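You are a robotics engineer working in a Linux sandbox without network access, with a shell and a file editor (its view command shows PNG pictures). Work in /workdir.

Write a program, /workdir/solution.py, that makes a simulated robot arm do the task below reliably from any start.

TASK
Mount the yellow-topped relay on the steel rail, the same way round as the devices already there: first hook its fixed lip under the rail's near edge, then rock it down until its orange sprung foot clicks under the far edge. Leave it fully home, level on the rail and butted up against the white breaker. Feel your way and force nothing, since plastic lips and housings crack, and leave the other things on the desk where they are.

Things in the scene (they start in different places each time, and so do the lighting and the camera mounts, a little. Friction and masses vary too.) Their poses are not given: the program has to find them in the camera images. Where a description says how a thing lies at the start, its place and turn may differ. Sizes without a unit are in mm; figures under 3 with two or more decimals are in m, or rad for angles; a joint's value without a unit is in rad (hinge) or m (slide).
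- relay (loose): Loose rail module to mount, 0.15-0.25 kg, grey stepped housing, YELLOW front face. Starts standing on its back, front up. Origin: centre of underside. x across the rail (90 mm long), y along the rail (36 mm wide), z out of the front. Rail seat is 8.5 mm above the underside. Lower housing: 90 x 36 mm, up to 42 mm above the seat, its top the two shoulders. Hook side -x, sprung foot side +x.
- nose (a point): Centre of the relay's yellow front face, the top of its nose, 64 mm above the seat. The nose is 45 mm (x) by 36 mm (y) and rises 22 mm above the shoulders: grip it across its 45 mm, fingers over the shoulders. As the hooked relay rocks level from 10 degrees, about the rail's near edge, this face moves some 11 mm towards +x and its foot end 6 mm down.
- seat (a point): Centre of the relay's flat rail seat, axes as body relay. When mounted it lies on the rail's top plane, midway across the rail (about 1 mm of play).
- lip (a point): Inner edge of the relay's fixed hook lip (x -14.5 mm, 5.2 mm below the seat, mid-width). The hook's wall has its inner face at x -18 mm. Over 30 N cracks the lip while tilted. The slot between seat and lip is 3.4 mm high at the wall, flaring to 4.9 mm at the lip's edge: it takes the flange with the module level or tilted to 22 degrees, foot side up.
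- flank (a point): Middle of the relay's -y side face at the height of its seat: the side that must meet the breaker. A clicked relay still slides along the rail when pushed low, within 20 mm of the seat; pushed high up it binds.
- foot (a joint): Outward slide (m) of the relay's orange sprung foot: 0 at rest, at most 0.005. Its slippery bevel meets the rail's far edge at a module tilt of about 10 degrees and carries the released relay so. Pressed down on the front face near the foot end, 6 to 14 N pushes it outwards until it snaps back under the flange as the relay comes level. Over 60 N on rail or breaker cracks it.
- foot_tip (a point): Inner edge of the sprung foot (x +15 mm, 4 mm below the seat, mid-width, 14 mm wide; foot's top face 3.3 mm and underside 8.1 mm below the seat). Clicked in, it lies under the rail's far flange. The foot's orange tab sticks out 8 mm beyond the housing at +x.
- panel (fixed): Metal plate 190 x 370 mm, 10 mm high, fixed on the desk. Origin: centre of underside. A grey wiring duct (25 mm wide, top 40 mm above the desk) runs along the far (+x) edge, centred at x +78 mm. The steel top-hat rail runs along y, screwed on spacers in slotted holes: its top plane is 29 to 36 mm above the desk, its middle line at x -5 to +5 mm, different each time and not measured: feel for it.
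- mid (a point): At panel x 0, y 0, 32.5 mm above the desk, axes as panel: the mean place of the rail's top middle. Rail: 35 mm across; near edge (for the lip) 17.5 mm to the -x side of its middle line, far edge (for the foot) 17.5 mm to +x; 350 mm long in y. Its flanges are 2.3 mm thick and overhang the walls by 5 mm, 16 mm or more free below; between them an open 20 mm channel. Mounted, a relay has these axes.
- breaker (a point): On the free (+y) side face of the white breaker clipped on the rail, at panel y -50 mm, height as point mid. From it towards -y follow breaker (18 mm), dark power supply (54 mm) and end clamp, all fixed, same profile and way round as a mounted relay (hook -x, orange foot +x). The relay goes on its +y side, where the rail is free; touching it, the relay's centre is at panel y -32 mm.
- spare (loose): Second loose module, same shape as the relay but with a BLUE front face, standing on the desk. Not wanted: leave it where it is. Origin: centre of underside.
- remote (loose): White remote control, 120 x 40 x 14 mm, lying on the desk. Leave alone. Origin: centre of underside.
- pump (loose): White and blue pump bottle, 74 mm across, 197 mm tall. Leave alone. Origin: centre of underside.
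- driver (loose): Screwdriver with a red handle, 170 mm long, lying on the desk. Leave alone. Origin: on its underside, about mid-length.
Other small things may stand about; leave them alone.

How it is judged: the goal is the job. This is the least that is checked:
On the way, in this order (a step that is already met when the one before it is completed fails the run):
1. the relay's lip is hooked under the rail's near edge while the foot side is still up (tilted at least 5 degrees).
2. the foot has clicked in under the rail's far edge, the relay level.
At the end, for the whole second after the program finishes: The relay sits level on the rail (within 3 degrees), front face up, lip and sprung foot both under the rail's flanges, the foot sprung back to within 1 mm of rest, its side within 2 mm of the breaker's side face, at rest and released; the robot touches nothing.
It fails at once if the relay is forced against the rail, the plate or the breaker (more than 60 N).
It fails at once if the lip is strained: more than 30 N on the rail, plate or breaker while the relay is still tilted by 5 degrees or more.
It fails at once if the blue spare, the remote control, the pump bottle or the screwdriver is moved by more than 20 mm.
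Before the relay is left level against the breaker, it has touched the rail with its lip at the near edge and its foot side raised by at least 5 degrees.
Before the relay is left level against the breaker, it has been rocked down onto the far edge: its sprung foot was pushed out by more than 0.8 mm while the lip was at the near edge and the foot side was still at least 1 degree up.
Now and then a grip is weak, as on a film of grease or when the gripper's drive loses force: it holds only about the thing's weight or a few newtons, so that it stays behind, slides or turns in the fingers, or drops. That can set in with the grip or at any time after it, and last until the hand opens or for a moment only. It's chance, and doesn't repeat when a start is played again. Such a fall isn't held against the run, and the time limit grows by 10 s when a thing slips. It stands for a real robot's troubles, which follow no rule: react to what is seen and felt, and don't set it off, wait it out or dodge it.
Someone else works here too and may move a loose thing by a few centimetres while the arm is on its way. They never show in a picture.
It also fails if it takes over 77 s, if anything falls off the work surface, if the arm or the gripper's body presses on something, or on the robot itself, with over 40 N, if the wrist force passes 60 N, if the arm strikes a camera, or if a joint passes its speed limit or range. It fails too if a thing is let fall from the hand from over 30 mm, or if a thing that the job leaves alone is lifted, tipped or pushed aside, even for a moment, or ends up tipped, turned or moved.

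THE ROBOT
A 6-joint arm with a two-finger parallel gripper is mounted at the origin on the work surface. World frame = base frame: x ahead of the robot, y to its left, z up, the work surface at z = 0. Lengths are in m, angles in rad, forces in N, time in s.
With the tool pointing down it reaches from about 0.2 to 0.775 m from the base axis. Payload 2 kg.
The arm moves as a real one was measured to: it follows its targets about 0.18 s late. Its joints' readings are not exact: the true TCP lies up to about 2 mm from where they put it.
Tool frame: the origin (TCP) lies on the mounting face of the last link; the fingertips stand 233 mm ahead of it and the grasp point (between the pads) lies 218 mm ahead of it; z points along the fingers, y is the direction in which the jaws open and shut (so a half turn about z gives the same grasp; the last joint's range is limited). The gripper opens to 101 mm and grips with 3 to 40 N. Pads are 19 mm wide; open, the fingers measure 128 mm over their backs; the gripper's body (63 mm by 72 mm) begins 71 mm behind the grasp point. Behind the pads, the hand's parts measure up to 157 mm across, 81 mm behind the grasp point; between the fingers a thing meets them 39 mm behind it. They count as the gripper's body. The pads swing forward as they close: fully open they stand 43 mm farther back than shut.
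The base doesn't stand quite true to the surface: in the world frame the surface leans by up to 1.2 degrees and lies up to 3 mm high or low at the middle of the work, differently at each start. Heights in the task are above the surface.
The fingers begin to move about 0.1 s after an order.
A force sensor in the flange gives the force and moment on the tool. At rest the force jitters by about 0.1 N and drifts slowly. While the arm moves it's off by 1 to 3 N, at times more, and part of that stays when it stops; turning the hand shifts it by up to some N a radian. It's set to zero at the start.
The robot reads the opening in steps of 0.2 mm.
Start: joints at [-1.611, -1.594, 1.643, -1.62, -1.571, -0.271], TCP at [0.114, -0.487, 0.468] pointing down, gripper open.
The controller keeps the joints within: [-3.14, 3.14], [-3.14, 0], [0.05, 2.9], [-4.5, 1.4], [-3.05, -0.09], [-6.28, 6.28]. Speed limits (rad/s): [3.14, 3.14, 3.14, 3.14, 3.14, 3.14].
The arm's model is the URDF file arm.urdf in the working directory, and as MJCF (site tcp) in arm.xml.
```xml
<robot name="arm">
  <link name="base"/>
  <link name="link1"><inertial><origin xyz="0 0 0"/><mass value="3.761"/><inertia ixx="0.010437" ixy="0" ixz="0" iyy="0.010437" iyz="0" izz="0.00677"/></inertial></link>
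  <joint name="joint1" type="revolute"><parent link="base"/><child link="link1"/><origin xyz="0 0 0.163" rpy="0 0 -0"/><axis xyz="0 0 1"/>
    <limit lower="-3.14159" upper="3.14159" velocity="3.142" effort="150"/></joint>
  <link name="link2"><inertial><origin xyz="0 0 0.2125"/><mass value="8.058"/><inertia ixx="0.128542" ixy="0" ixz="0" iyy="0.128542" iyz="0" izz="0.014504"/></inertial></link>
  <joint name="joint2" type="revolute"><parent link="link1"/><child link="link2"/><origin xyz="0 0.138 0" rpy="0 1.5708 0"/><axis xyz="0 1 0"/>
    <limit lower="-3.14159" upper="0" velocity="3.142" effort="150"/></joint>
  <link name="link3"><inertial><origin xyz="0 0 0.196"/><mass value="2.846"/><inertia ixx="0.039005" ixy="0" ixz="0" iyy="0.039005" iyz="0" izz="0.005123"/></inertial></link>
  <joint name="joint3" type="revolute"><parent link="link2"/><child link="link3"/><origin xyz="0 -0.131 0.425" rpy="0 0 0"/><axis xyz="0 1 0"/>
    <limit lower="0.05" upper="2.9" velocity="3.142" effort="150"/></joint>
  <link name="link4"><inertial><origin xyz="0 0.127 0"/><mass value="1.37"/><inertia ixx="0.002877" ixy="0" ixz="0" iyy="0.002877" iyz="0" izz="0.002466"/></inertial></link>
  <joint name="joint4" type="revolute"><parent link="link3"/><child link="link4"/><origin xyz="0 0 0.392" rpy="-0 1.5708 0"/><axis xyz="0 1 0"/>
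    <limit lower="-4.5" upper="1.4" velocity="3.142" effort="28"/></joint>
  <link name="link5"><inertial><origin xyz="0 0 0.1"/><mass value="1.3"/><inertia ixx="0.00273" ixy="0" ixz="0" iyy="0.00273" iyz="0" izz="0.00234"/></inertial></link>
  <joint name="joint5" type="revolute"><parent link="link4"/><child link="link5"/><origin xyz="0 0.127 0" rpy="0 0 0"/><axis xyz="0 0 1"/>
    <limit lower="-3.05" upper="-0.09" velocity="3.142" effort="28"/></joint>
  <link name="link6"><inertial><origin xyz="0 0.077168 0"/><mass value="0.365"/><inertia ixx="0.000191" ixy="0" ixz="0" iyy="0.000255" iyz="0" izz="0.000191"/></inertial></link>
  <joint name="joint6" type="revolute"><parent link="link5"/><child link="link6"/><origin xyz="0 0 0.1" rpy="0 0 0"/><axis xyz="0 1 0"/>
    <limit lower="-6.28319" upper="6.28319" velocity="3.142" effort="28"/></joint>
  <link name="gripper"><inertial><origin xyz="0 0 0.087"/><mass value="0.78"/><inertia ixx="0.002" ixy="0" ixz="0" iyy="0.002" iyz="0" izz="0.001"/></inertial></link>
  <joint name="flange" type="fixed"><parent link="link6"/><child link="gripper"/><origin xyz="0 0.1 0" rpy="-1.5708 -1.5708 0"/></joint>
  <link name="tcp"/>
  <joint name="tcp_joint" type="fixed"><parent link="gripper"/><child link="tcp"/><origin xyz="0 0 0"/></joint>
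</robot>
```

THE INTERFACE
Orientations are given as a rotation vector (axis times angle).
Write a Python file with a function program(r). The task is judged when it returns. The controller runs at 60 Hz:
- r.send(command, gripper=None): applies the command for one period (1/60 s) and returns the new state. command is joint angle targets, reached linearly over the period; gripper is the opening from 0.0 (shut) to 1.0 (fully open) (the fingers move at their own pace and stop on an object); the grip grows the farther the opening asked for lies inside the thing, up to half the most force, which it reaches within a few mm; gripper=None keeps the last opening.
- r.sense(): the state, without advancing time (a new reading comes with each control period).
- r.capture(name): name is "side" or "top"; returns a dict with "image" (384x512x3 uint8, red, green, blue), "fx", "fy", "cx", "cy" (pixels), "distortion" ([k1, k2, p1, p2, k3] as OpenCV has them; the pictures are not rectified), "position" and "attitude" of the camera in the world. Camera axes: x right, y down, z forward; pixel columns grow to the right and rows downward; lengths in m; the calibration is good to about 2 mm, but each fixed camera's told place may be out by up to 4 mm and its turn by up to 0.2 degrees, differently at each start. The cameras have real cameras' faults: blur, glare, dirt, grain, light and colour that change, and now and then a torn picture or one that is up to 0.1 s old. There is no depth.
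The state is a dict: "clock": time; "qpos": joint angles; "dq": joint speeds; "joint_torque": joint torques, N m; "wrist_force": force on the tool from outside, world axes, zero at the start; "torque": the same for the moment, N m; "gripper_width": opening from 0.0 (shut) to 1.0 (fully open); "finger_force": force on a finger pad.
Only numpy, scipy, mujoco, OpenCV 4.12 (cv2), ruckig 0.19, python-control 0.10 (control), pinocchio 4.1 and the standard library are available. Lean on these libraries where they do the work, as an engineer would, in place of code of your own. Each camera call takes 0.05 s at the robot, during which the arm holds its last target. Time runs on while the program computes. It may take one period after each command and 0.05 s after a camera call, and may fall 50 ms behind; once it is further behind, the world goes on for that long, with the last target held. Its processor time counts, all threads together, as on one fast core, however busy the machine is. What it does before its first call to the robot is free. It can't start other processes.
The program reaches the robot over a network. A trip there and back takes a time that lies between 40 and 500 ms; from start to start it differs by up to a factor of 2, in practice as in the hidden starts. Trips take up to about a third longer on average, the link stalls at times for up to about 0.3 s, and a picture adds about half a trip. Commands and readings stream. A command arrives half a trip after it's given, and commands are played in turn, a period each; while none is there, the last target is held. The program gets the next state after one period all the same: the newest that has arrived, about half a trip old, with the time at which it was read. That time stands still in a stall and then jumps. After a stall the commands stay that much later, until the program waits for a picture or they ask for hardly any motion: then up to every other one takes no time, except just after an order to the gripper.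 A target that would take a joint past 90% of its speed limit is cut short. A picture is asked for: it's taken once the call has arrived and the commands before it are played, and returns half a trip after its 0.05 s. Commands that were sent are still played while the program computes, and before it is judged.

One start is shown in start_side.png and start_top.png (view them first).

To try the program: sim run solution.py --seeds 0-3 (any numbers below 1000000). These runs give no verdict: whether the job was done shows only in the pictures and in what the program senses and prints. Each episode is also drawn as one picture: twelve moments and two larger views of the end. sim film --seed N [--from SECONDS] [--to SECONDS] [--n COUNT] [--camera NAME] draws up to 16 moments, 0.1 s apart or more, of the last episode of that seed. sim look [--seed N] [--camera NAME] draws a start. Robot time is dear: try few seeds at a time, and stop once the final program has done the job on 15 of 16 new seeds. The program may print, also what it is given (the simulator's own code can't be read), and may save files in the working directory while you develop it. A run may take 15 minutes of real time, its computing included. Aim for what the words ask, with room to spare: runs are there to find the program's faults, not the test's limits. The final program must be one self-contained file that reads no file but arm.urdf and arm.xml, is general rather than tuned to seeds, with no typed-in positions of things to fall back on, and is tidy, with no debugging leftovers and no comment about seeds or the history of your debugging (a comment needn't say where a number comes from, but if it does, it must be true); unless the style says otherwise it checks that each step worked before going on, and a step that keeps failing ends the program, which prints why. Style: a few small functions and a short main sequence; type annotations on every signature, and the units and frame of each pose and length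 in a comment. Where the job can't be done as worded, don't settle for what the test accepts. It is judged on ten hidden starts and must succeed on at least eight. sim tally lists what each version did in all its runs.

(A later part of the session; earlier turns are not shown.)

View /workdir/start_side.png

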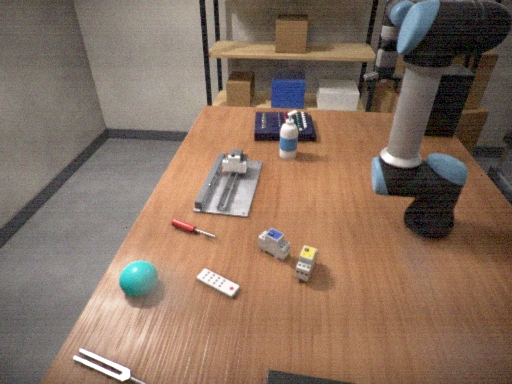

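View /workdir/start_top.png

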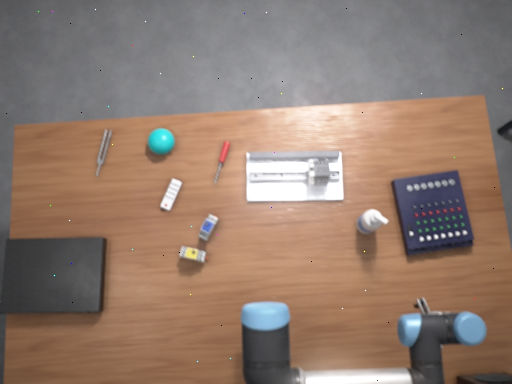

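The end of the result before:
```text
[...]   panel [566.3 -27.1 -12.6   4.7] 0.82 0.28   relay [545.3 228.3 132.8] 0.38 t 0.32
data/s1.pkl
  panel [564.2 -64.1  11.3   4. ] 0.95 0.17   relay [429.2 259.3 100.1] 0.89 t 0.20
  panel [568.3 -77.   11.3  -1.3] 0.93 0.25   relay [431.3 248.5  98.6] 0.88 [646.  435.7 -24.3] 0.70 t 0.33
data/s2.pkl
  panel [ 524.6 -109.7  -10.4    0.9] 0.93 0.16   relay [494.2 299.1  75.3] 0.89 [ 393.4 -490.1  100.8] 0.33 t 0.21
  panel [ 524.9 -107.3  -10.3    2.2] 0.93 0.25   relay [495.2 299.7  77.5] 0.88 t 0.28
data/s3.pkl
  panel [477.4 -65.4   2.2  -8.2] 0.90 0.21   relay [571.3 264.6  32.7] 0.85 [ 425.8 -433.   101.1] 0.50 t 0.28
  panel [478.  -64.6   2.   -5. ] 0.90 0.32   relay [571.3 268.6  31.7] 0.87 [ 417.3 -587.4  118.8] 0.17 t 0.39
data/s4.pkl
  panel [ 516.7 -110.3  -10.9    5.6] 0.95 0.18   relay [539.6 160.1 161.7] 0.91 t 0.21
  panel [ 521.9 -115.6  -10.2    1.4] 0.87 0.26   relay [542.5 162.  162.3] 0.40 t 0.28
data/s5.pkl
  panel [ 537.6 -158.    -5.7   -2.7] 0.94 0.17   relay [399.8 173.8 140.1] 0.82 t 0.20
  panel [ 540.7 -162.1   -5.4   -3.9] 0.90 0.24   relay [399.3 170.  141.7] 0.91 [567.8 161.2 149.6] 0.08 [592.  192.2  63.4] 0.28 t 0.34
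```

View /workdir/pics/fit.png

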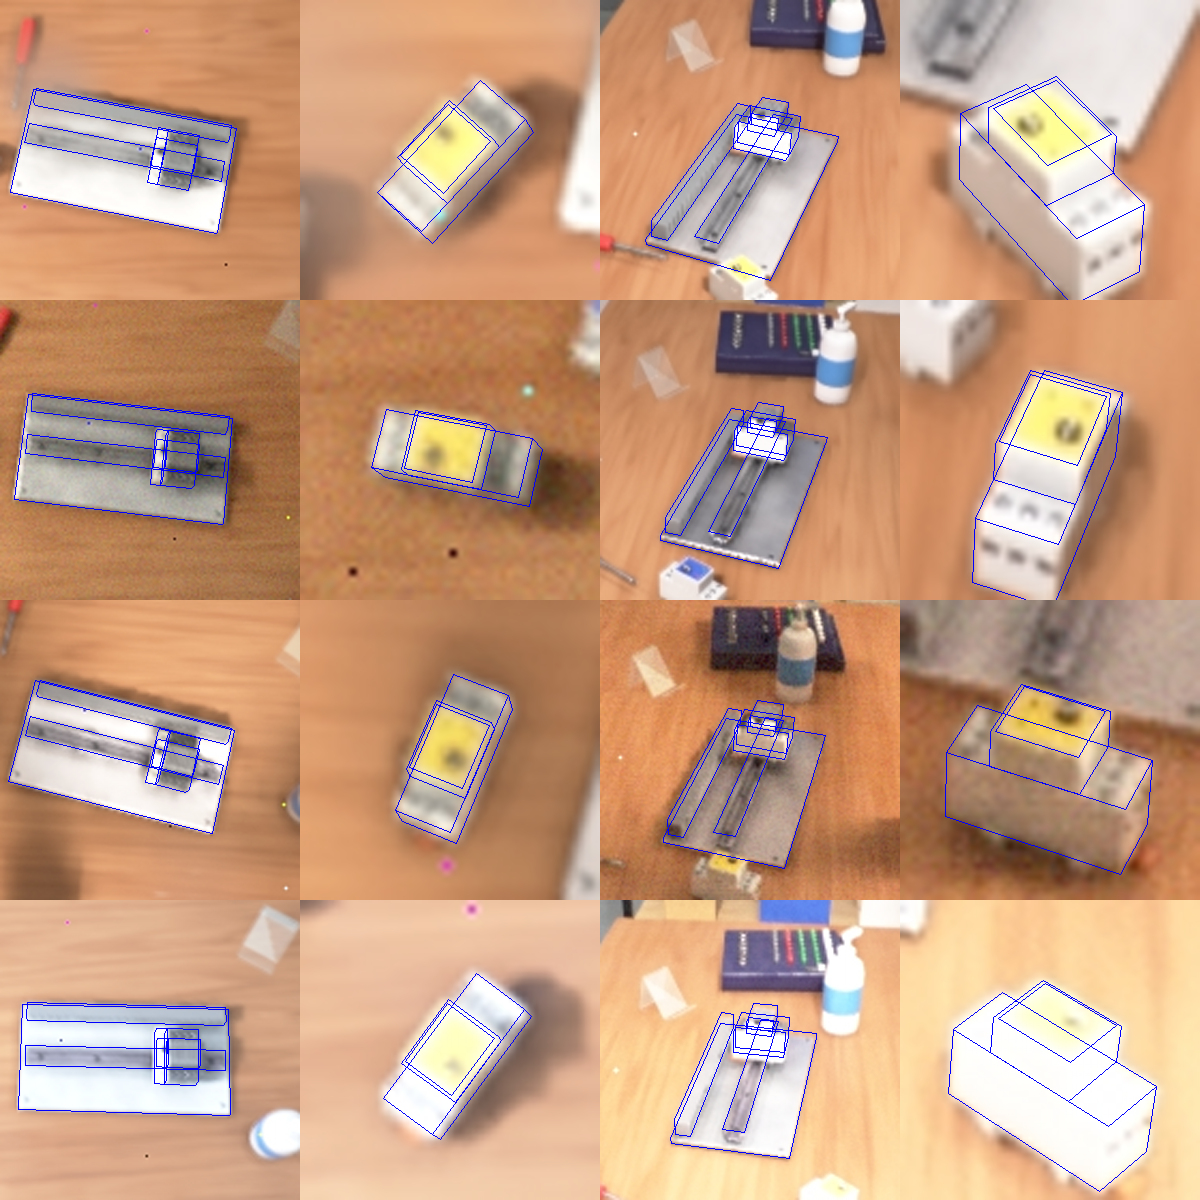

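```bash
cd /workdir; cat > arm0.py <<'E'
import mujoco, pickle
class Arm:
    def __init__(self,r):
        self.m=mujoco.MjModel.from_xml_path('arm.xml'); self.d=mujoco.MjData(self.m)
        self.r=r; self.state=r.sense(); self.q=self.state['qpos'].copy(); self.target=self.fk(self.q); self.log=[]; self.tag=''
    def fk(self,q):
        self.d.qpos[:]=q; mujoco.mj_kinematics(self.m,self.d)
        p=shift(*self.d.site_xpos[0]); p[:3,:3]=self.d.site_xmat[0].reshape(3,3); return p
    def ik(self,pose):
        q=self.q.copy(); J=np.zeros((6,6))
        for _ in range(3):
            p=self.fk(q); mujoco.mj_comPos(self.m,self.d); mujoco.mj_jacSite(self.m,self.d,J[:3],J[3:],0)
            q+=np.linalg.solve(J,np.r_[pose[:3,3]-p[:3,3],Rotation.from_matrix(pose[:3,:3]@p[:3,:3].T).as_rotvec()])
        return q
    def step(self,pose,g=None):
        self.target=pose; self.q=self.ik(pose); self.state=self.r.send(self.q,g)
        self.log.append(dict(self.state,target=pose,pose=self.fk(self.state['qpos']),tag=self.tag))
    def wait(self,t,g=None):
        for _ in range(int(t*60)): self.step(self.target,g)
    def move(self,goal,T):
        s=self.target; rv=Rotation.from_matrix(goal[:3,:3]@s[:3,:3].T).as_rotvec()
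        for u in np.linspace(0,1,int(T*60)+1)[1:]:
            u=u**3*(10-15*u+6*u*u); p=shift(*s[:3,3]+u*(goal-s)[:3,3]); p[:3,:3]=Rotation.from_rotvec(u*rv).as_matrix()@s[:3,:3]; self.step(p)
def program(r):
    a=Arm(r)
    top=View([r.capture('top') for _ in range(3)])
    p0,s=rough_panel(top); p,s=fit(top,panel_model,[np.r_[p0[:2,3],heading(p0),0]])
    P=shift(p[0],p[1])@turn('z',p[2])@shift(-.058,.1,.01)
    down=turn('x',np.pi)
    a.move(P@shift(z=.458)@down,3); a.wait(1.5,0.)
    a.move(P@shift(z=.233+.012)@down,1.5); a.wait(.5)
    for g,v,back in [(0,5,0),(.45,5,3),(.55,10,2),(.62,3,2),(.70,5,3)]:
        a.tag='open';a.wait(.8,g); a.move(shift(z=-back*MM)@a.target,.3);a.wait(.4); f0=a.state['wrist_force']; a.tag='probe'
        for i in range(400):
            a.step(shift(z=-v*MM/60)@a.target)
            if (a.state['wrist_force']-f0)[2]>3: break
        z1=a.log[-1]['pose'][2,3]; a.tag='hold'; a.wait(.7)
        print(g,a.state['gripper_width'],z1,a.log[-1]['pose'][2,3],a.target[2,3],a.state['wrist_force']-f0)
        a.tag='up';a.move(shift(z=4*MM)@a.target,1)
    pickle.dump(a.log,open('data/log.pkl','wb'))
E
cat vis.py arm0.py | sed 's/^W=.*/W=.15/' > e1.py; sim run e1.py --seeds 2; python -c "import matplotlib; print(matplotlib.__version__)"
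```

```text
seed 2: stopped at 19.96 s: the force at the wrist passed 60 N (19.96 s, 0.12 s of it while the program computed)
  peaks (forces smoothed over 0.04 s; joint_speed as a share of its limit): {'wrist_N': 61.93, 'joint_speed': 0.31}
  printed:
    0 0.0015873015873015875 0.24291654672353954 0.24258853873637376 0.24125000000000152 [-19.65746461   3.09063854  40.73199729]
    0.45 0.4523809523809524 0.23688876103717615 0.23661099722219286 0.2356666666666689 [-14.64463291   0.47770073  28.08097501]
seed 2 drawn, picture: /workdir/pics/film_7_2.png
1 run
3.11.2
```

```bash
cd /workdir; python - <<'E'
s=open('arm0.py').read()
s=s.replace("[(0,5,0),(.45,5,3),(.55,10,2),(.62,3,2),(.70,5,3)]","[(.45,5,10),(.55,3,3),(.62,2,4),(.70,4,3)]")
s=s.replace("a.tag='hold'; a.wait(.7)","a.tag='hold'; a.target=shift(z=z1-a.target[2,3])@a.target; a.wait(.9);pickle.dump(a.log,open('data/log.pkl','wb'))")
open('arm0.py','w').write(s)
E
cat vis.py arm0.py | sed 's/^W=.*/W=.15/' > e1.py; sim run e1.py --seeds 2
cat > pl.py <<'E'
import pickle,numpy as np,matplotlib.pyplot as plt
L=pickle.load(open('data/log.pkl','rb')); g=lambda k:np.array([l[k] for l in L])
t=np.arange(len(L))/60; tag=g('tag')
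fig=plt.figure(figsize=(18,13)); ax=plt.subplot(4,1,1);ax.plot(t,g('wrist_force'));ax.set_ylim(-5,5);ax.grid()
ax=plt.subplot(4,1,2);ax.plot(t,g('torque'));ax.plot(t,g('gripper_width'));ax.plot(t,g('clock')-t);ax.set_ylim(-.5,1);ax.grid()
for k,i in enumerate([i for i in range(1,len(L)) if tag[i]=='hold'!=tag[i-1]]):
    s=slice(i-40,i+50); ax=plt.subplot(4,4,9+k); ax.plot(t[s],g('wrist_force')[s],'.-');ax.grid()
    ax=plt.subplot(4,4,13+k); o=g('target')[i,:3,3]; ax.plot(t[s],1e3*(g('pose')[s,:3,3]-o),'.-');ax.plot(t[s],1e3*(g('target')[s,2,3]-o[2]),'k');ax.grid()
plt.tight_layout();plt.savefig('pics/p.png',dpi=90)
E
python pl.py
```

View /workdir/pics/p.png

```text
seed 2: ran (28.51 s, 0.12 s of it while the program computed)
  peaks (forces smoothed over 0.04 s; joint_speed as a share of its limit): {'wrist_N': 29.33, 'joint_speed': 0.31}
  printed:
    0.45 0.4507936507936508 0.23689847551007548 0.23697084467607255 0.23689847551007548 [-0.58535802 -0.50477403  1.03271488]
    0.55 0.5507936507936508 0.23390427129556185 0.23395003939196063 0.23390427129556185 [-1.13551302  0.7060195   2.14509049]
    0.62 0.6206349206349207 0.23130608140956133 0.23136213405213185 0.23130608140956133 [-1.00690533 -0.12385198  1.24774821]
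    0.7 0.7000000000000001 0.22780996316390784 0.2278503084931502 0.22780996316390784 [-0.12590344 -0.08045478  0.86495504]
seed 2 drawn, picture: /workdir/pics/film_8_2.png
1 run
```

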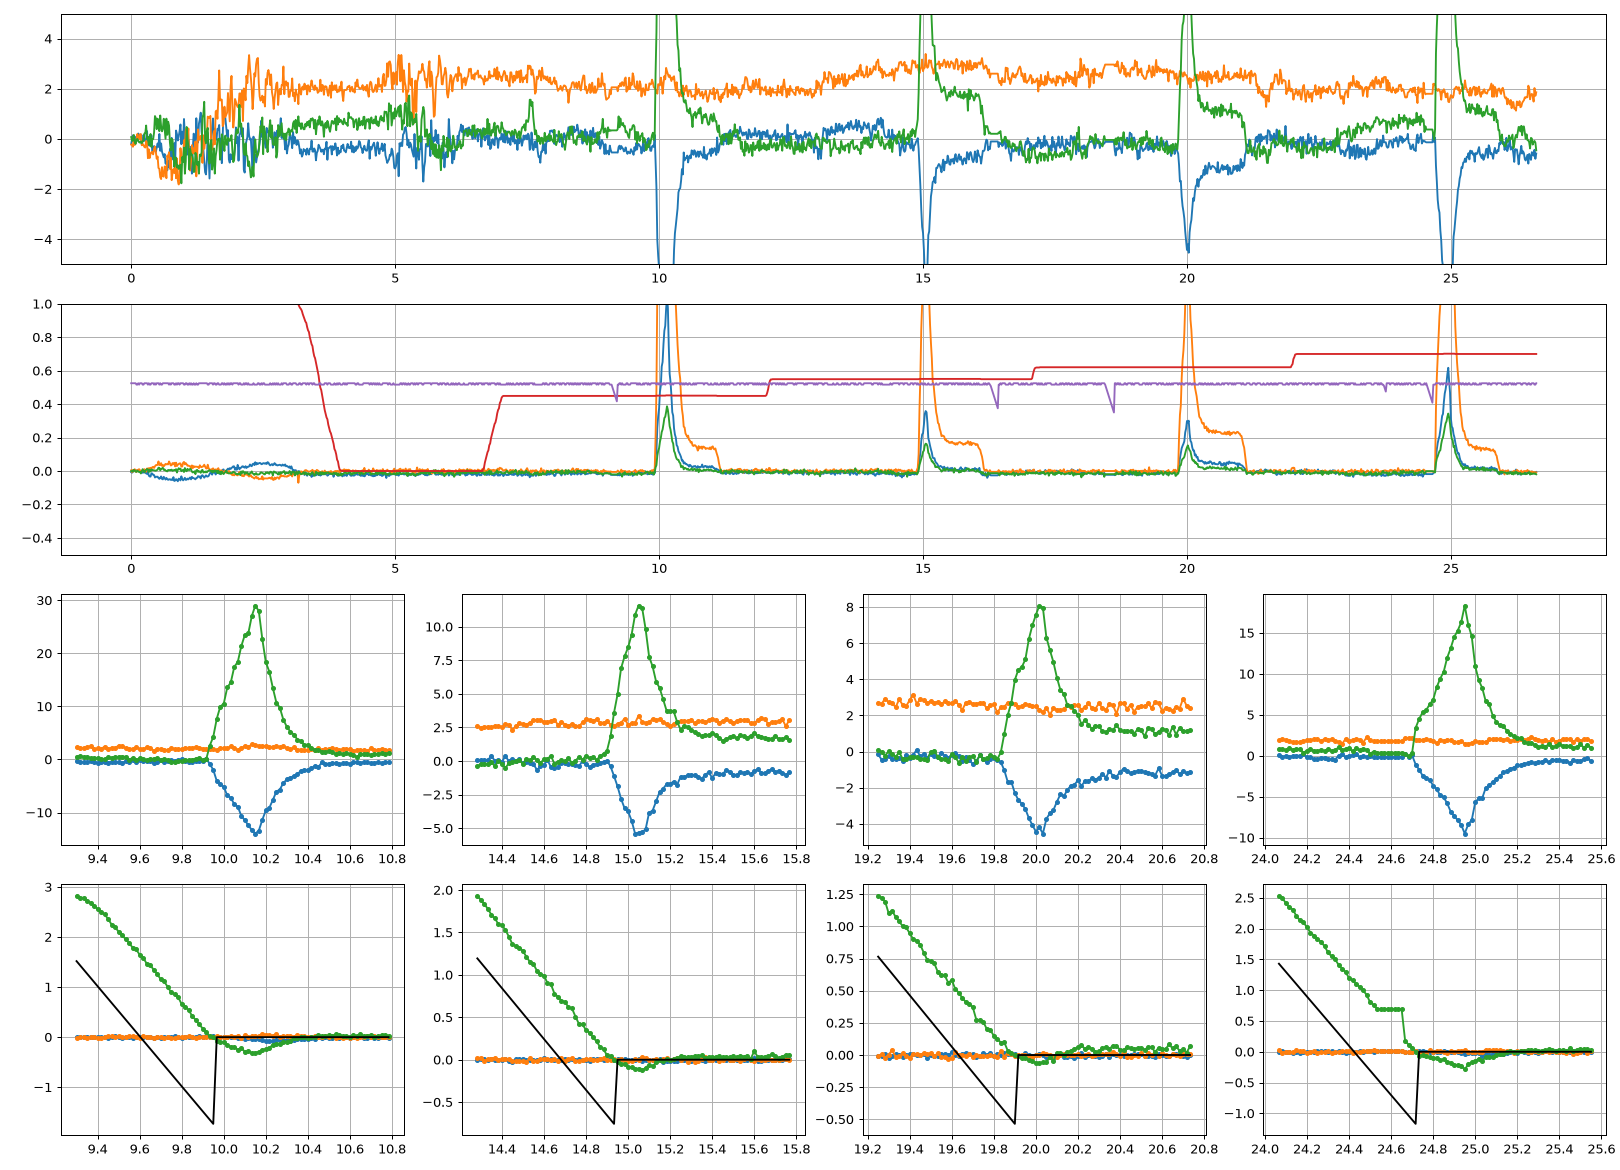

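```bash
cd /workdir; cat > solution.py <<'E'
"""Mount the yellow relay on the rail: hook its lip, rock it down, slide it up to the breaker."""
import itertools
from collections.abc import Callable
from typing import Any

import cv2
import mujoco
import numpy as np
from scipy.ndimage import maximum_filter
from scipy.optimize import approx_fprime, least_squares
from scipy.spatial.transform import Rotation

Array = np.ndarray
MM, DEG, PERIOD = 1e-3, np.pi / 180, 1 / 60
X, Y, Z = np.eye(3)


class StepFailed(Exception):
    """A step did not have the effect it should have."""


def shift(x: float = 0, y: float = 0, z: float = 0) -> Array:
    pose = np.eye(4)
    pose[:3, 3] = x, y, z
    return pose


def turn(rotation: Array) -> Array:
    pose = np.eye(4)
    pose[:3, :3] = Rotation.from_rotvec(rotation).as_matrix()
    return pose


def apply(pose: Array, points: Array) -> Array:
    return points @ pose[:3, :3].T + pose[:3, 3]


def boxes(*spans) -> Array:
    return MM * np.array([list(itertools.product(*np.reshape(span, (3, 2)))) for span in spans])


RELAY = boxes((-45, 45, -18, 18, 0, 42), (-45, 45, -18, 18, 42, 42),
              (-22.5, 22.5, -18, 18, 42, 64), (-20.5, 20.5, -17, 17, 64, 64))
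PLATE = boxes((-95, 95, -185, 185, 0, 10), (65.5, 90.5, -175, 175, 10, 40))
RAIL = boxes((-17.5, 17.5, -175, 175, 0, 0), (-45, 45, -122, -68, 0, 42), (-22.5, 22.5, -122, -68, 42, 64),
             (-45, 45, -68, -50, 0, 42), (-22.5, 22.5, -68, -50, 42, 64))
DIAL = boxes((4, 9, 3, 8, 64, 65))
SEAT_HEIGHT, NOSE_HEIGHT, RAIL_HEIGHT = 8.5 * MM, 64 * MM, 32.5 * MM
TOOL = shift(z=269.6 * MM) @ turn(90 * DEG * Z) @ turn(np.pi * X)
OPEN, SHUT = 0.62, 0.3
SWING = 6.2 * MM
TILT = 21 * DEG


class View:
    def __init__(self, shots: list[dict]) -> None:
        shot = shots[0]
        self.matrix = np.array([[shot["fx"], 0, shot["cx"]], [0, shot["fy"], shot["cy"]], [0, 0, 1]])
        self.distortion = np.asarray(shot["distortion"], float)
        self.position = np.asarray(shot["position"], float)
        self.axes = Rotation.from_rotvec(shot["attitude"]).as_matrix()
        self.image = np.median([s["image"] for s in shots], axis=0).astype(np.float32)
        light = self.image.mean(axis=2, keepdims=True)
        self.tints = np.dstack([(self.image - light) / (light + 30), 0.15 * light / 255])

    def project(self, points: Array) -> Array:
        local = (points.reshape(-1, 3) - self.position) @ self.axes
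        return cv2.projectPoints(local, np.zeros(3), np.zeros(3), self.matrix, self.distortion)[0][:, 0]

    def unproject(self, pixel: Array, height: float) -> Array:
        flat = cv2.undistortPoints(np.array([[pixel]], float), self.matrix, self.distortion)[0, 0]
        ray = self.axes @ np.append(flat, 1)
        return self.position + ray * (height - self.position[2]) / ray[2]


def coverage(corners: Array, pixels: Array) -> Array:
    hull = cv2.convexHull(np.float32(corners))[:, 0]
    normals = (np.roll(hull, -1, axis=0) - hull)[:, ::-1] * np.float32([1, -1])
    normals /= np.linalg.norm(normals, axis=1, keepdims=True)
    outside = (normals @ np.float32(pixels.T) - (normals * hull).sum(axis=1, keepdims=True)).max(axis=0)
    return 0.5 - 0.5 * np.tanh(outside)


def mismatch(view: View, parts: Array, pixels: Array) -> Array:
    layers, bare = [], np.ones(len(pixels))
    for corners in view.project(parts).reshape(-1, 8, 2)[::-1]:
        layers.append(bare * coverage(corners, pixels))
        bare = bare - layers[-1]
    shares = np.array(layers + [bare])
    seen = view.tints[pixels[:, 1], pixels[:, 0]]
    paints = np.linalg.solve(shares @ shares.T + 0.1 * np.eye(len(shares)), shares @ seen)
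    return (seen - shares.T @ paints).ravel() / np.linalg.norm(seen - seen.mean(axis=0))


def surroundings(view: View, parts: Array) -> Array:
    hull = cv2.convexHull(view.project(parts).round().astype(np.int32))
    mask = cv2.fillConvexPoly(np.zeros(view.image.shape[:2], np.uint8), hull, 1)
    return np.argwhere(cv2.dilate(mask, np.ones((9, 9))))[:, ::-1]


def fit(view: View, model: Callable[[Array], Array], guesses: list[Array], backdrop: Array) -> tuple[Array, float]:
    def error(values: Array) -> Array:
        return mismatch(view, np.vstack([backdrop, model(values)]), pixels)

    pixels = surroundings(view, np.array([model(guess) for guess in guesses]))
    best = min(guesses, key=lambda guess: np.linalg.norm(error(guess)))
    for _ in range(2):
        pixels = surroundings(view, model(best))
        best = least_squares(error, best, lambda values: approx_fprime(values, error, 2e-4),
                             x_scale="jac", ftol=1e-4, max_nfev=12).x
    return best, 1 - np.sum(error(best) ** 2)


def triangulate(views: list[View], points: list[Array]) -> Array:
    normal = np.outer(Z, Z) / (3.5 * MM) ** 2
    total = normal @ points[0]
    for view, point in zip(views, points):
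        ray = point - view.position
        weight = (np.eye(3) - np.outer(ray, ray) / (ray @ ray)) / ((2.3 * MM) ** 2 + (0.12 * DEG) ** 2 * (ray @ ray))
        normal, total = normal + weight, total + weight @ point
    return np.linalg.solve(normal, total)


def rough_panel(top: View) -> Array:
    cell, half = 5 * MM, 46
    ticks = np.arange(-1, 1, cell)
    corners = (len(ticks) - 1) * np.array([[0, 0], [1, 0], [1, 1], [0, 1]])
    pixels = top.project(np.c_[ticks[corners], np.full(4, 10 * MM)])
    warp = cv2.getPerspectiveTransform(np.float32(pixels), np.float32(corners))
    red, _, blue = cv2.split(cv2.warpPerspective(top.image, warp, (len(ticks), len(ticks))))
    grey = np.clip((blue - red) / (blue + red + 1), -0.2, -0.03)
    cells = cell * np.stack(np.meshgrid(*[np.arange(-half, half + 1)] * 2), axis=-1)
    reach = np.hypot(*np.meshgrid(*[ticks[half:-half]] * 2))
    matches = []
    for yaw in np.arange(-90, 90, 3) * DEG:
        outside = (np.abs(cells @ turn(yaw * Z)[:2, :2]) - PLATE[0, -1, :2]).max(axis=-1)
        inner, rim = outside < 0, (outside > 0) & (outside < 20 * MM)
        match = cv2.matchTemplate(grey, np.float32(inner / inner.sum() - rim / rim.sum()), cv2.TM_CCORR)
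        _, score, _, at = cv2.minMaxLoc(match, np.uint8((reach > 0.25) & (reach < 0.775)))
        matches.append((score, yaw, *ticks[np.add(at, half)]))
    _, yaw, x, y = max(matches)
    return np.array([x, y, yaw if x * np.cos(yaw) + y * np.sin(yaw) > 0 else yaw + np.pi, 0])


def panel_model(values: Array) -> Array:
    x, y, yaw, offset = values
    return apply(shift(x, y) @ turn(yaw * Z), np.vstack([PLATE, RAIL + [offset, 0, RAIL_HEIGHT]]))


def find_rail(views: list[View]) -> tuple[Array, Array]:
    guess = rough_panel(views[0])
    (top, quality), (side, q2) = (fit(view, panel_model, [guess], PLATE[:0]) for view in views)
    print('panel', top.round(4), side.round(4), quality, q2) #DBG
    if quality < 0.6:
        raise StepFailed("the panel is not to be seen")
    middles = [apply(shift(x, y) @ turn(yaw * Z), np.array([np.clip(side[3], -5 * MM, 5 * MM), 0, RAIL_HEIGHT]))
               for x, y, yaw, _ in (top, side)]
    return shift(*triangulate(views, middles)) @ turn((0.75 * top[2] + 0.25 * side[2]) * Z), panel_model((top + side) / 2)


def yellow_spots(view: View, height: float) -> list[Array]:
    red, green, blue = cv2.split(view.image)
    yellow = cv2.medianBlur(np.maximum(green - blue - 1.5 * np.abs(red - green), 0), 3)
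    peak = cv2.GaussianBlur(yellow, (0, 0), 3) - cv2.GaussianBlur(yellow, (0, 0), 8)
    found = np.argwhere((peak == maximum_filter(peak, 15)) & (peak > 4))
    spots = [view.unproject(at[::-1], height) for at in sorted(found, key=lambda at: -peak[tuple(at)])]
    return [spot for spot in spots if 0.2 < np.hypot(*spot[:2]) < 0.8]


def standing(values: Array) -> Array:
    return shift(values[0], values[1], SEAT_HEIGHT) @ turn(values[2] * Z)


def sight_relay(view: View, spots: list[Array], panel: Array) -> Array:
    for x, y, _ in spots[:3]:
        guesses = [np.array([x, y, yaw]) for yaw in np.arange(0, 180, 15) * DEG]
        values, quality = fit(view, lambda v: apply(standing(v), RELAY), guesses, panel)
        print('relay', values.round(4), quality) #DBG
        if quality > 0.6:
            return standing(values)
    raise StepFailed("the relay is not to be seen standing front up")


def dial_contrast(view: View, relay: Array) -> float:
    here, opposite = (np.mean([cv2.getRectSubPix(view.image, (1, 1), tuple(p))[0, 0, :2]
                               for p in view.project(apply(relay, DIAL * [side, side, 1]))]) for side in (1, -1))
    return float(1 - here / opposite)


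def find_relay(views: list[View], panel: Array) -> tuple[Array, Array]:
    top = sight_relay(views[0], yellow_spots(views[0], .0725), panel)
    side = sight_relay(views[1], [s for s in yellow_spots(views[1], .0725) if np.hypot(*(s - top[:3, 3])[:2]) < .04], panel)
    if top[:3, 0] @ side[:3, 0] < 0:
        side = side @ turn(np.pi * Z)
    c = dial_contrast(views[0], top), dial_contrast(views[1], side)
    print('dial', c) #DBG
    d = (top[:3, 0] + side[:3, 0]) * np.sign(sum(c))
    return shift(*triangulate(views, [top[:3, 3], side[:3, 3]])) @ turn(np.arctan2(d[1], d[0]) * Z)


class Arm:
    def __init__(self, robot: Any) -> None:
        self.model = mujoco.MjModel.from_xml_path("arm.xml")
        self.data = mujoco.MjData(self.model)
        self.robot, self.state = robot, robot.sense()
        self.joints = np.array(self.state["qpos"])
        self.target = self.pose()
        self.opening, self.zero, self.backlog = 1.0, np.zeros(6), 0

    def tool_pose(self, joints: Array) -> Array:
        self.data.qpos[:] = joints
        mujoco.mj_kinematics(self.model, self.data)
        pose = shift(*self.data.site("tcp").xpos)
        pose[:3, :3] = self.data.site("tcp").xmat.reshape(3, 3)
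        return pose

    def pose(self) -> Array:
        return self.tool_pose(self.state["qpos"]) @ np.linalg.inv(TOOL)

    def wrench(self) -> Array:
        return np.r_[self.state["wrist_force"], self.state["torque"]]

    def load(self) -> Array:
        force, moment = (self.wrench() - self.zero).reshape(2, 3) @ self.target[:3, :3]
        return np.array([-moment[1] / TOOL[2, 3], moment[0] / TOOL[2, 3], force[2]])

    def step(self, target: Array) -> None:
        goal, jacobian = target @ TOOL, np.zeros((6, 6))
        for _ in range(2):
            now = self.tool_pose(self.joints)
            mujoco.mj_comPos(self.model, self.data)
            mujoco.mj_jacSite(self.model, self.data, jacobian[:3], jacobian[3:], self.model.site("tcp").id)
            twist = Rotation.from_matrix(goal[:3, :3] @ now[:3, :3].T).as_rotvec()
            self.joints = self.joints + np.linalg.solve(jacobian, np.r_[(goal - now)[:3, 3], twist])
        clock = self.state["clock"]
        self.target, self.state = target, self.robot.send(self.joints, self.opening)
        self.backlog = self.backlog + 1 if self.state["clock"] == clock else max(self.backlog - 1, 0)

    def pace(self) -> float:
        return PERIOD if self.backlog < 2 else 0.0

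    def wait(self, seconds: float) -> Array:
        readings = []
        for _ in range(round(seconds / PERIOD)):
            self.step(self.target)
            while not self.pace():
                self.step(self.target)
            readings.append(self.wrench())
        return np.mean(readings, axis=0)

    def tare(self) -> None:
        self.wait(0.35)
        self.zero = self.wait(0.2)

    def move(self, goal: Array, speed: float = 0.25) -> None:
        bearings = [np.arctan2(pose[1, 3], pose[0, 3]) for pose in (self.target, goal)]
        start, end = (turn(-bearing * Z) @ pose for bearing, pose in zip(bearings, (self.target, goal)))
        twist = Rotation.from_matrix(start[:3, :3].T @ end[:3, :3]).as_rotvec()
        seconds = 0.4 + max(np.linalg.norm((goal - self.target)[:3, 3]) / speed, np.linalg.norm(twist) / 1.2)
        for u in np.linspace(0, 1, round(seconds / PERIOD))[1:]:
            share = u ** 3 * (10 - 15 * u + 6 * u * u)
            self.step(turn(np.interp(share, [0, 1], bearings) * Z) @ shift(*share * (end - start)[:3, 3])
                      @ start @ turn(share * twist))

    def look(self, camera: str) -> View:
        return View([self.robot.capture(camera) for _ in range(3)])


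GIVE = MM * np.array([0.25, 0.25, 0.08])


def comply(arm: Arm, wanted: Array) -> Array:
    return np.clip(GIVE * (arm.load() - wanted), -2 * MM, 2 * MM)


def feel(arm: Arm, direction: Array, speed: float, reach: float, force: float, wanted: Array | None = None) -> bool:
    travelled = 0.0
    while travelled < reach:
        if -arm.load() @ direction > force:
            lead = np.linalg.solve(arm.pose(), arm.target)[:3, 3] @ direction
            arm.step(arm.target @ shift(*-lead * direction))
            arm.wait(0.3)
            print(f'  felt {direction} after {travelled/MM:.1f} t={arm.state["clock"]:.1f}', arm.load().round(1)) #DBG
            return True
        give = np.zeros(3) if wanted is None else comply(arm, wanted) * (direction == 0)
        travelled += speed * arm.pace()
        arm.step(arm.target @ shift(*(speed * direction + give) * arm.pace()))
    return False


def rock(arm: Arm, angle: float, speed: float, wanted: Array) -> None:
    done = 0.0
    while done < abs(angle):
        done += speed * arm.pace()
        pivot = shift(x=-18 * MM) @ turn(np.sign(angle) * speed * arm.pace() * Y) @ shift(x=18 * MM)
        arm.step(arm.target @ pivot @ shift(*comply(arm, wanted) * arm.pace()))


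def press(arm: Arm, wanted: Array, seconds: float) -> None:
    while seconds > 0:
        seconds -= arm.pace()
        arm.step(arm.target @ shift(*comply(arm, wanted) * arm.pace()))


def require(condition: bool, complaint: str) -> None:
    if not condition:
        raise StepFailed(complaint)


def program(r: Any) -> None:
    cv2.setNumThreads(1)
    arm = Arm(r)
    views = [arm.look("top"), arm.look("side")]
    rail, panel = find_rail(views)
    relay = find_relay(views, panel)
    arm.opening = OPEN
    arm.move(relay @ shift(z=0.2), 0.45)
    arm.move(relay @ shift(z=45 * MM))
    arm.move(relay @ shift(z=4 * MM), 0.08)
    arm.tare()
    require(feel(arm, -Z, 4 * MM, 25 * MM, 2.5), "no shoulders")
    arm.move(arm.target @ shift(z=SWING))
    arm.tare()
    for arm.opening in np.linspace(OPEN, SHUT, 50):
        arm.step(arm.target)
    arm.wait(0.3)
    arm.move(arm.target @ shift(z=0.1))
    arm.wait(.3)
    print('lifted', arm.state['gripper_width'], arm.state['finger_force'], (arm.wait(.3) - arm.zero).round(3))
    start = rail @ shift(-17.5 * MM, -12 * MM) @ turn(-TILT * Y) @ shift(x=4.5 * MM, z=13 * MM)
    arm.move(shift(z=.07) @ start)
    arm.move(start, .1)
    arm.tare()
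    require(feel(arm, -Z, 3 * MM, 28 * MM, 2.5), "no rail")
    require(feel(arm, X, 4 * MM, 28 * MM, 4, 2.5 * Z), "no hook")
    print('edge', np.linalg.solve(rail, arm.pose() @ shift(x=-.018))[:3, 3] / MM)
    rock(arm, 6 * DEG, 6 * DEG, 2.5 * (Z - X))
    require(feel(arm, Z, 1.5 * MM, 4 * MM, 3, -1 * X), "no lip")
    require(feel(arm, -Z, 1.5 * MM, 4 * MM, 3, -2 * X), "no seat")
    rock(arm, 4 * DEG, 6 * DEG, 4 * Z - 2 * X)
    rock(arm, 11 * DEG, 3 * DEG, 10 * Z - 2 * X)
    press(arm, 12 * Z, 1)
    print('seat', np.linalg.solve(rail, arm.pose())[:3, 3] / MM)
    press(arm, 0 * Z, 1)
    rock(arm, -4 * DEG, 3 * DEG, 0 * Z)
    rock(arm, 4 * DEG, 3 * DEG, 0 * Z)
    require(feel(arm, -Y, 4 * MM, 40 * MM, 4, 0 * Z), "no breaker")
    print('home', np.linalg.solve(rail, arm.pose())[:3, 3] / MM)
    press(arm, 2 * Y + 2 * Z, .7)
    arm.opening = OPEN
    arm.wait(.5)
    arm.move(arm.target @ shift(z=0.1))
    arm.wait(.3)
    arm.look('side')
E
cat > harness.txt <<'E'

# ---- development harness ----
import pickle as _pk, sys as _sys
_program = program
class _Rec:
    def __init__(s, r): s.r=r; s.log=[]; s.pics=[]
    def sense(s): return s.r.sense()
    def send(s,q,g=None): return s.r.send(q,g)
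    def capture(s,n):
        c=s.r.capture(n); s.pics.append((len(s.log),n,c)); return c
_step=Arm.step
def _logged(self,t):
    try: _step(self,t)
    finally:
        f=_sys._getframe(1); names=[]
        while f and f.f_code.co_name!='program': names.append(f.f_code.co_name); f=f.f_back
        self.robot.log.append(dict(self.state,target=t,pose=self.pose(),load=self.load(),tag='/'.join(names[::-1])))
Arm.step=_logged
def program(r):
    rec=_Rec(r)
    try: _program(rec)
    finally:
        name='data/run_%06d.pkl'%int(rec.pics[0][2]['position'][0]*1e6); print(name)
        _pk.dump((rec.log,rec.pics),open(name,'wb'))
E
cat > go.sh <<'E'
cat solution.py harness.txt $2 > dev.py; sim run dev.py --seeds $1 | tee last.txt
python - <<'P'
import re,os
for b in re.split(r'(?m)^seed (?=\d+:)',open('last.txt').read())[1:]:
    m=re.search(r'data/run_\d+.pkl',b)
    if m and os.path.exists(m[0]): os.rename(m[0],'data/r%s.pkl'%b.split(':')[0])
P
E
cat > pl.py <<'E'
import pickle,sys,numpy as np,matplotlib.pyplot as plt
L=pickle.load(open(f'data/r{sys.argv[1]}.pkl','rb'))[0]
t0,t1=(float(a) for a in sys.argv[2:4]); L=[l for l in L if t0<=l['clock']<=t1]
g=lambda k:np.array([l[k] for l in L]); t=g('clock'); tag=g('tag'); P=g('pose'); T=g('target')
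fig,ax=plt.subplots(4,1,figsize=(18,13),sharex=True,height_ratios=[3,3,1,1])
ax[0].plot(t,g('load'))
e=np.array([-.018,0,0,1]); R=P[-1,:3,:3]; o=np.median(P@e,0)[:3]
ax[1].plot(t,1e3*((P@e)[:,:3]-o)@R); ax[1].set_prop_cycle(None); ax[1].plot(t,1e3*((T@e)[:,:3]-o)@R,':'); ax[1].set_ylim(-5,5)
ax[2].plot(t,np.degrees(np.arcsin(P[:,2,0]))); ax[2].plot(t,g('finger_force'))
ax[3].plot(t,101*g('gripper_width')); ax[3].set_ylim(43,49)
for i in range(1,len(L)):
    if tag[i]!=tag[i-1]: ax[0].axvline(t[i],c='k',lw=.5); ax[0].text(t[i],ax[0].get_ylim()[1],tag[i],rotation=90,va='top',size=8)
for a in ax:a.grid()
plt.tight_layout();plt.savefig('pics/p.png',dpi=85)
E
sh go.sh 2; python pl.py 2 6 60
```

View /workdir/pics/p.png

```text
seed 2: ran (44.3 s, 0.23 s of it while the program computed)
  peaks (forces smoothed over 0.04 s; joint_speed as a share of its limit): {'wrist_N': 9.75, 'joint_speed': 0.58}; upsets: ['relay was moved 19 mm at 4.0 s']
  printed:
    panel [ 0.5247 -0.1097 -0.1816  0.001 ] [ 0.5249 -0.1075 -0.1799  0.0023] 0.9452150096098572 0.9454254709780049
    relay [0.4942 0.2991 1.3104] 0.9102652541912275
    relay [0.495  0.2997 1.3498] 0.8948737549701634
    dial (0.2663211226463318, 0.250160276889801)
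      felt [-0. -0. -1.] after 7.1 t=7.9 [-0.1  0.3  1.3]
    lifted 0.44444444444444453 19.759326116288776 [-0.476  0.446 -1.401  0.019  0.02   0.008]
      felt [-0. -0. -1.] after 10.7 t=19.5 [-0.4 -0.2  3.2]
      felt [1. 0. 0.] after 7.8 t=21.8 [-1.7 -0.2  3.2]
    edge [-25.1920162  -12.04364981   0.22575237]
      felt [0. 0. 1.] after 2.5 t=24.8 [-0.6  0.1  0.5]
      felt [-0. -0. -1.] after 1.8 t=26.5 [-4.1 -0.2  5.6]
    seat [ -6.42216904 -12.28966187   0.69869175]
      felt [-0. -1. -0.] after 13.5 t=40.2 [0.4 2.4 0.1]
    home [ -5.5834762  -24.40039015   0.94809688]
    data/run_209877.pkl
seed 2 drawn, picture: /workdir/pics/film_9_2.png
1 run
```

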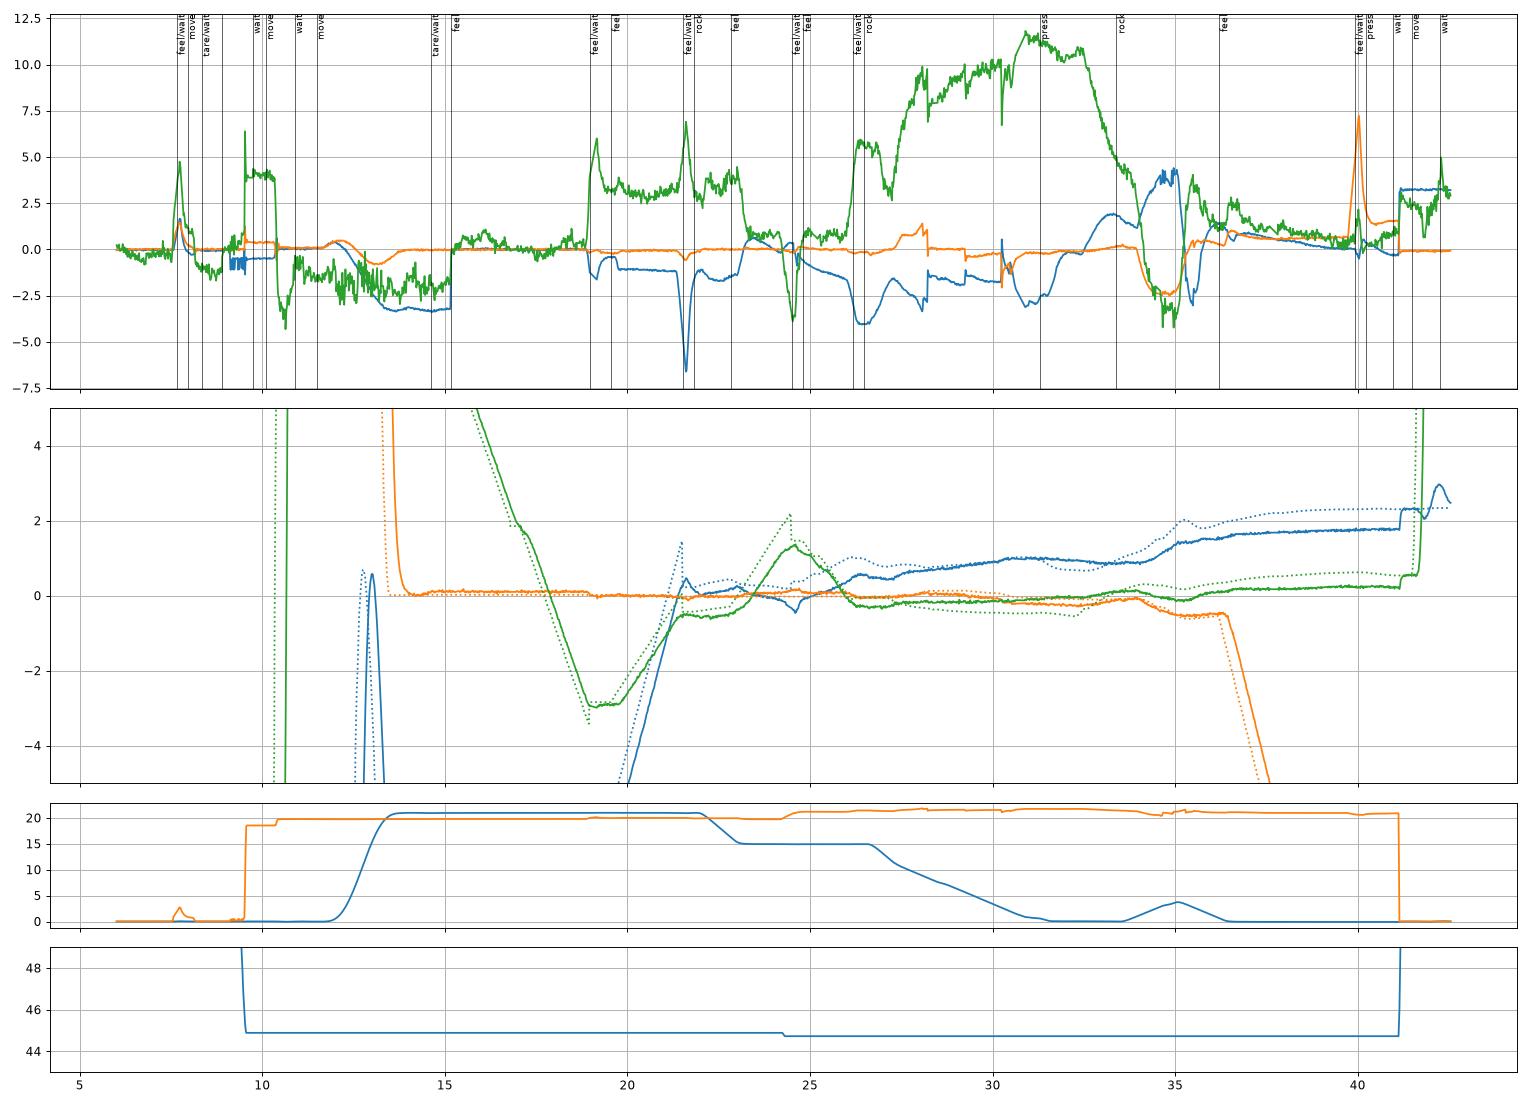

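View /workdir/pics/film_9_2.png

```bash
cd /workdir; cat > end.py <<'E'
import pickle,sys,cv2,numpy as np
from solution import *
out=[]
for s in sys.argv[1:]:
    L,pics=pickle.load(open(f'data/r{s}.pkl','rb'))
    v=View([c for _,n,c in pics if n=='side'][-3:])
    p=[l for l in L if l['finger_force']>5][-1]['pose']
    c=v.project(p[:3,3]+[0,0,.05])[0].astype(int)
    out.append(cv2.resize(v.image[c[1]-50:c[1]+40,c[0]-45:c[0]+45],None,fx=6,fy=6,interpolation=cv2.INTER_CUBIC))
cv2.imwrite('pics/end.png',np.hstack(out).clip(0,255).astype(np.uint8)[...,::-1])
E
python end.py 2
```

View /workdir/pics/end.png

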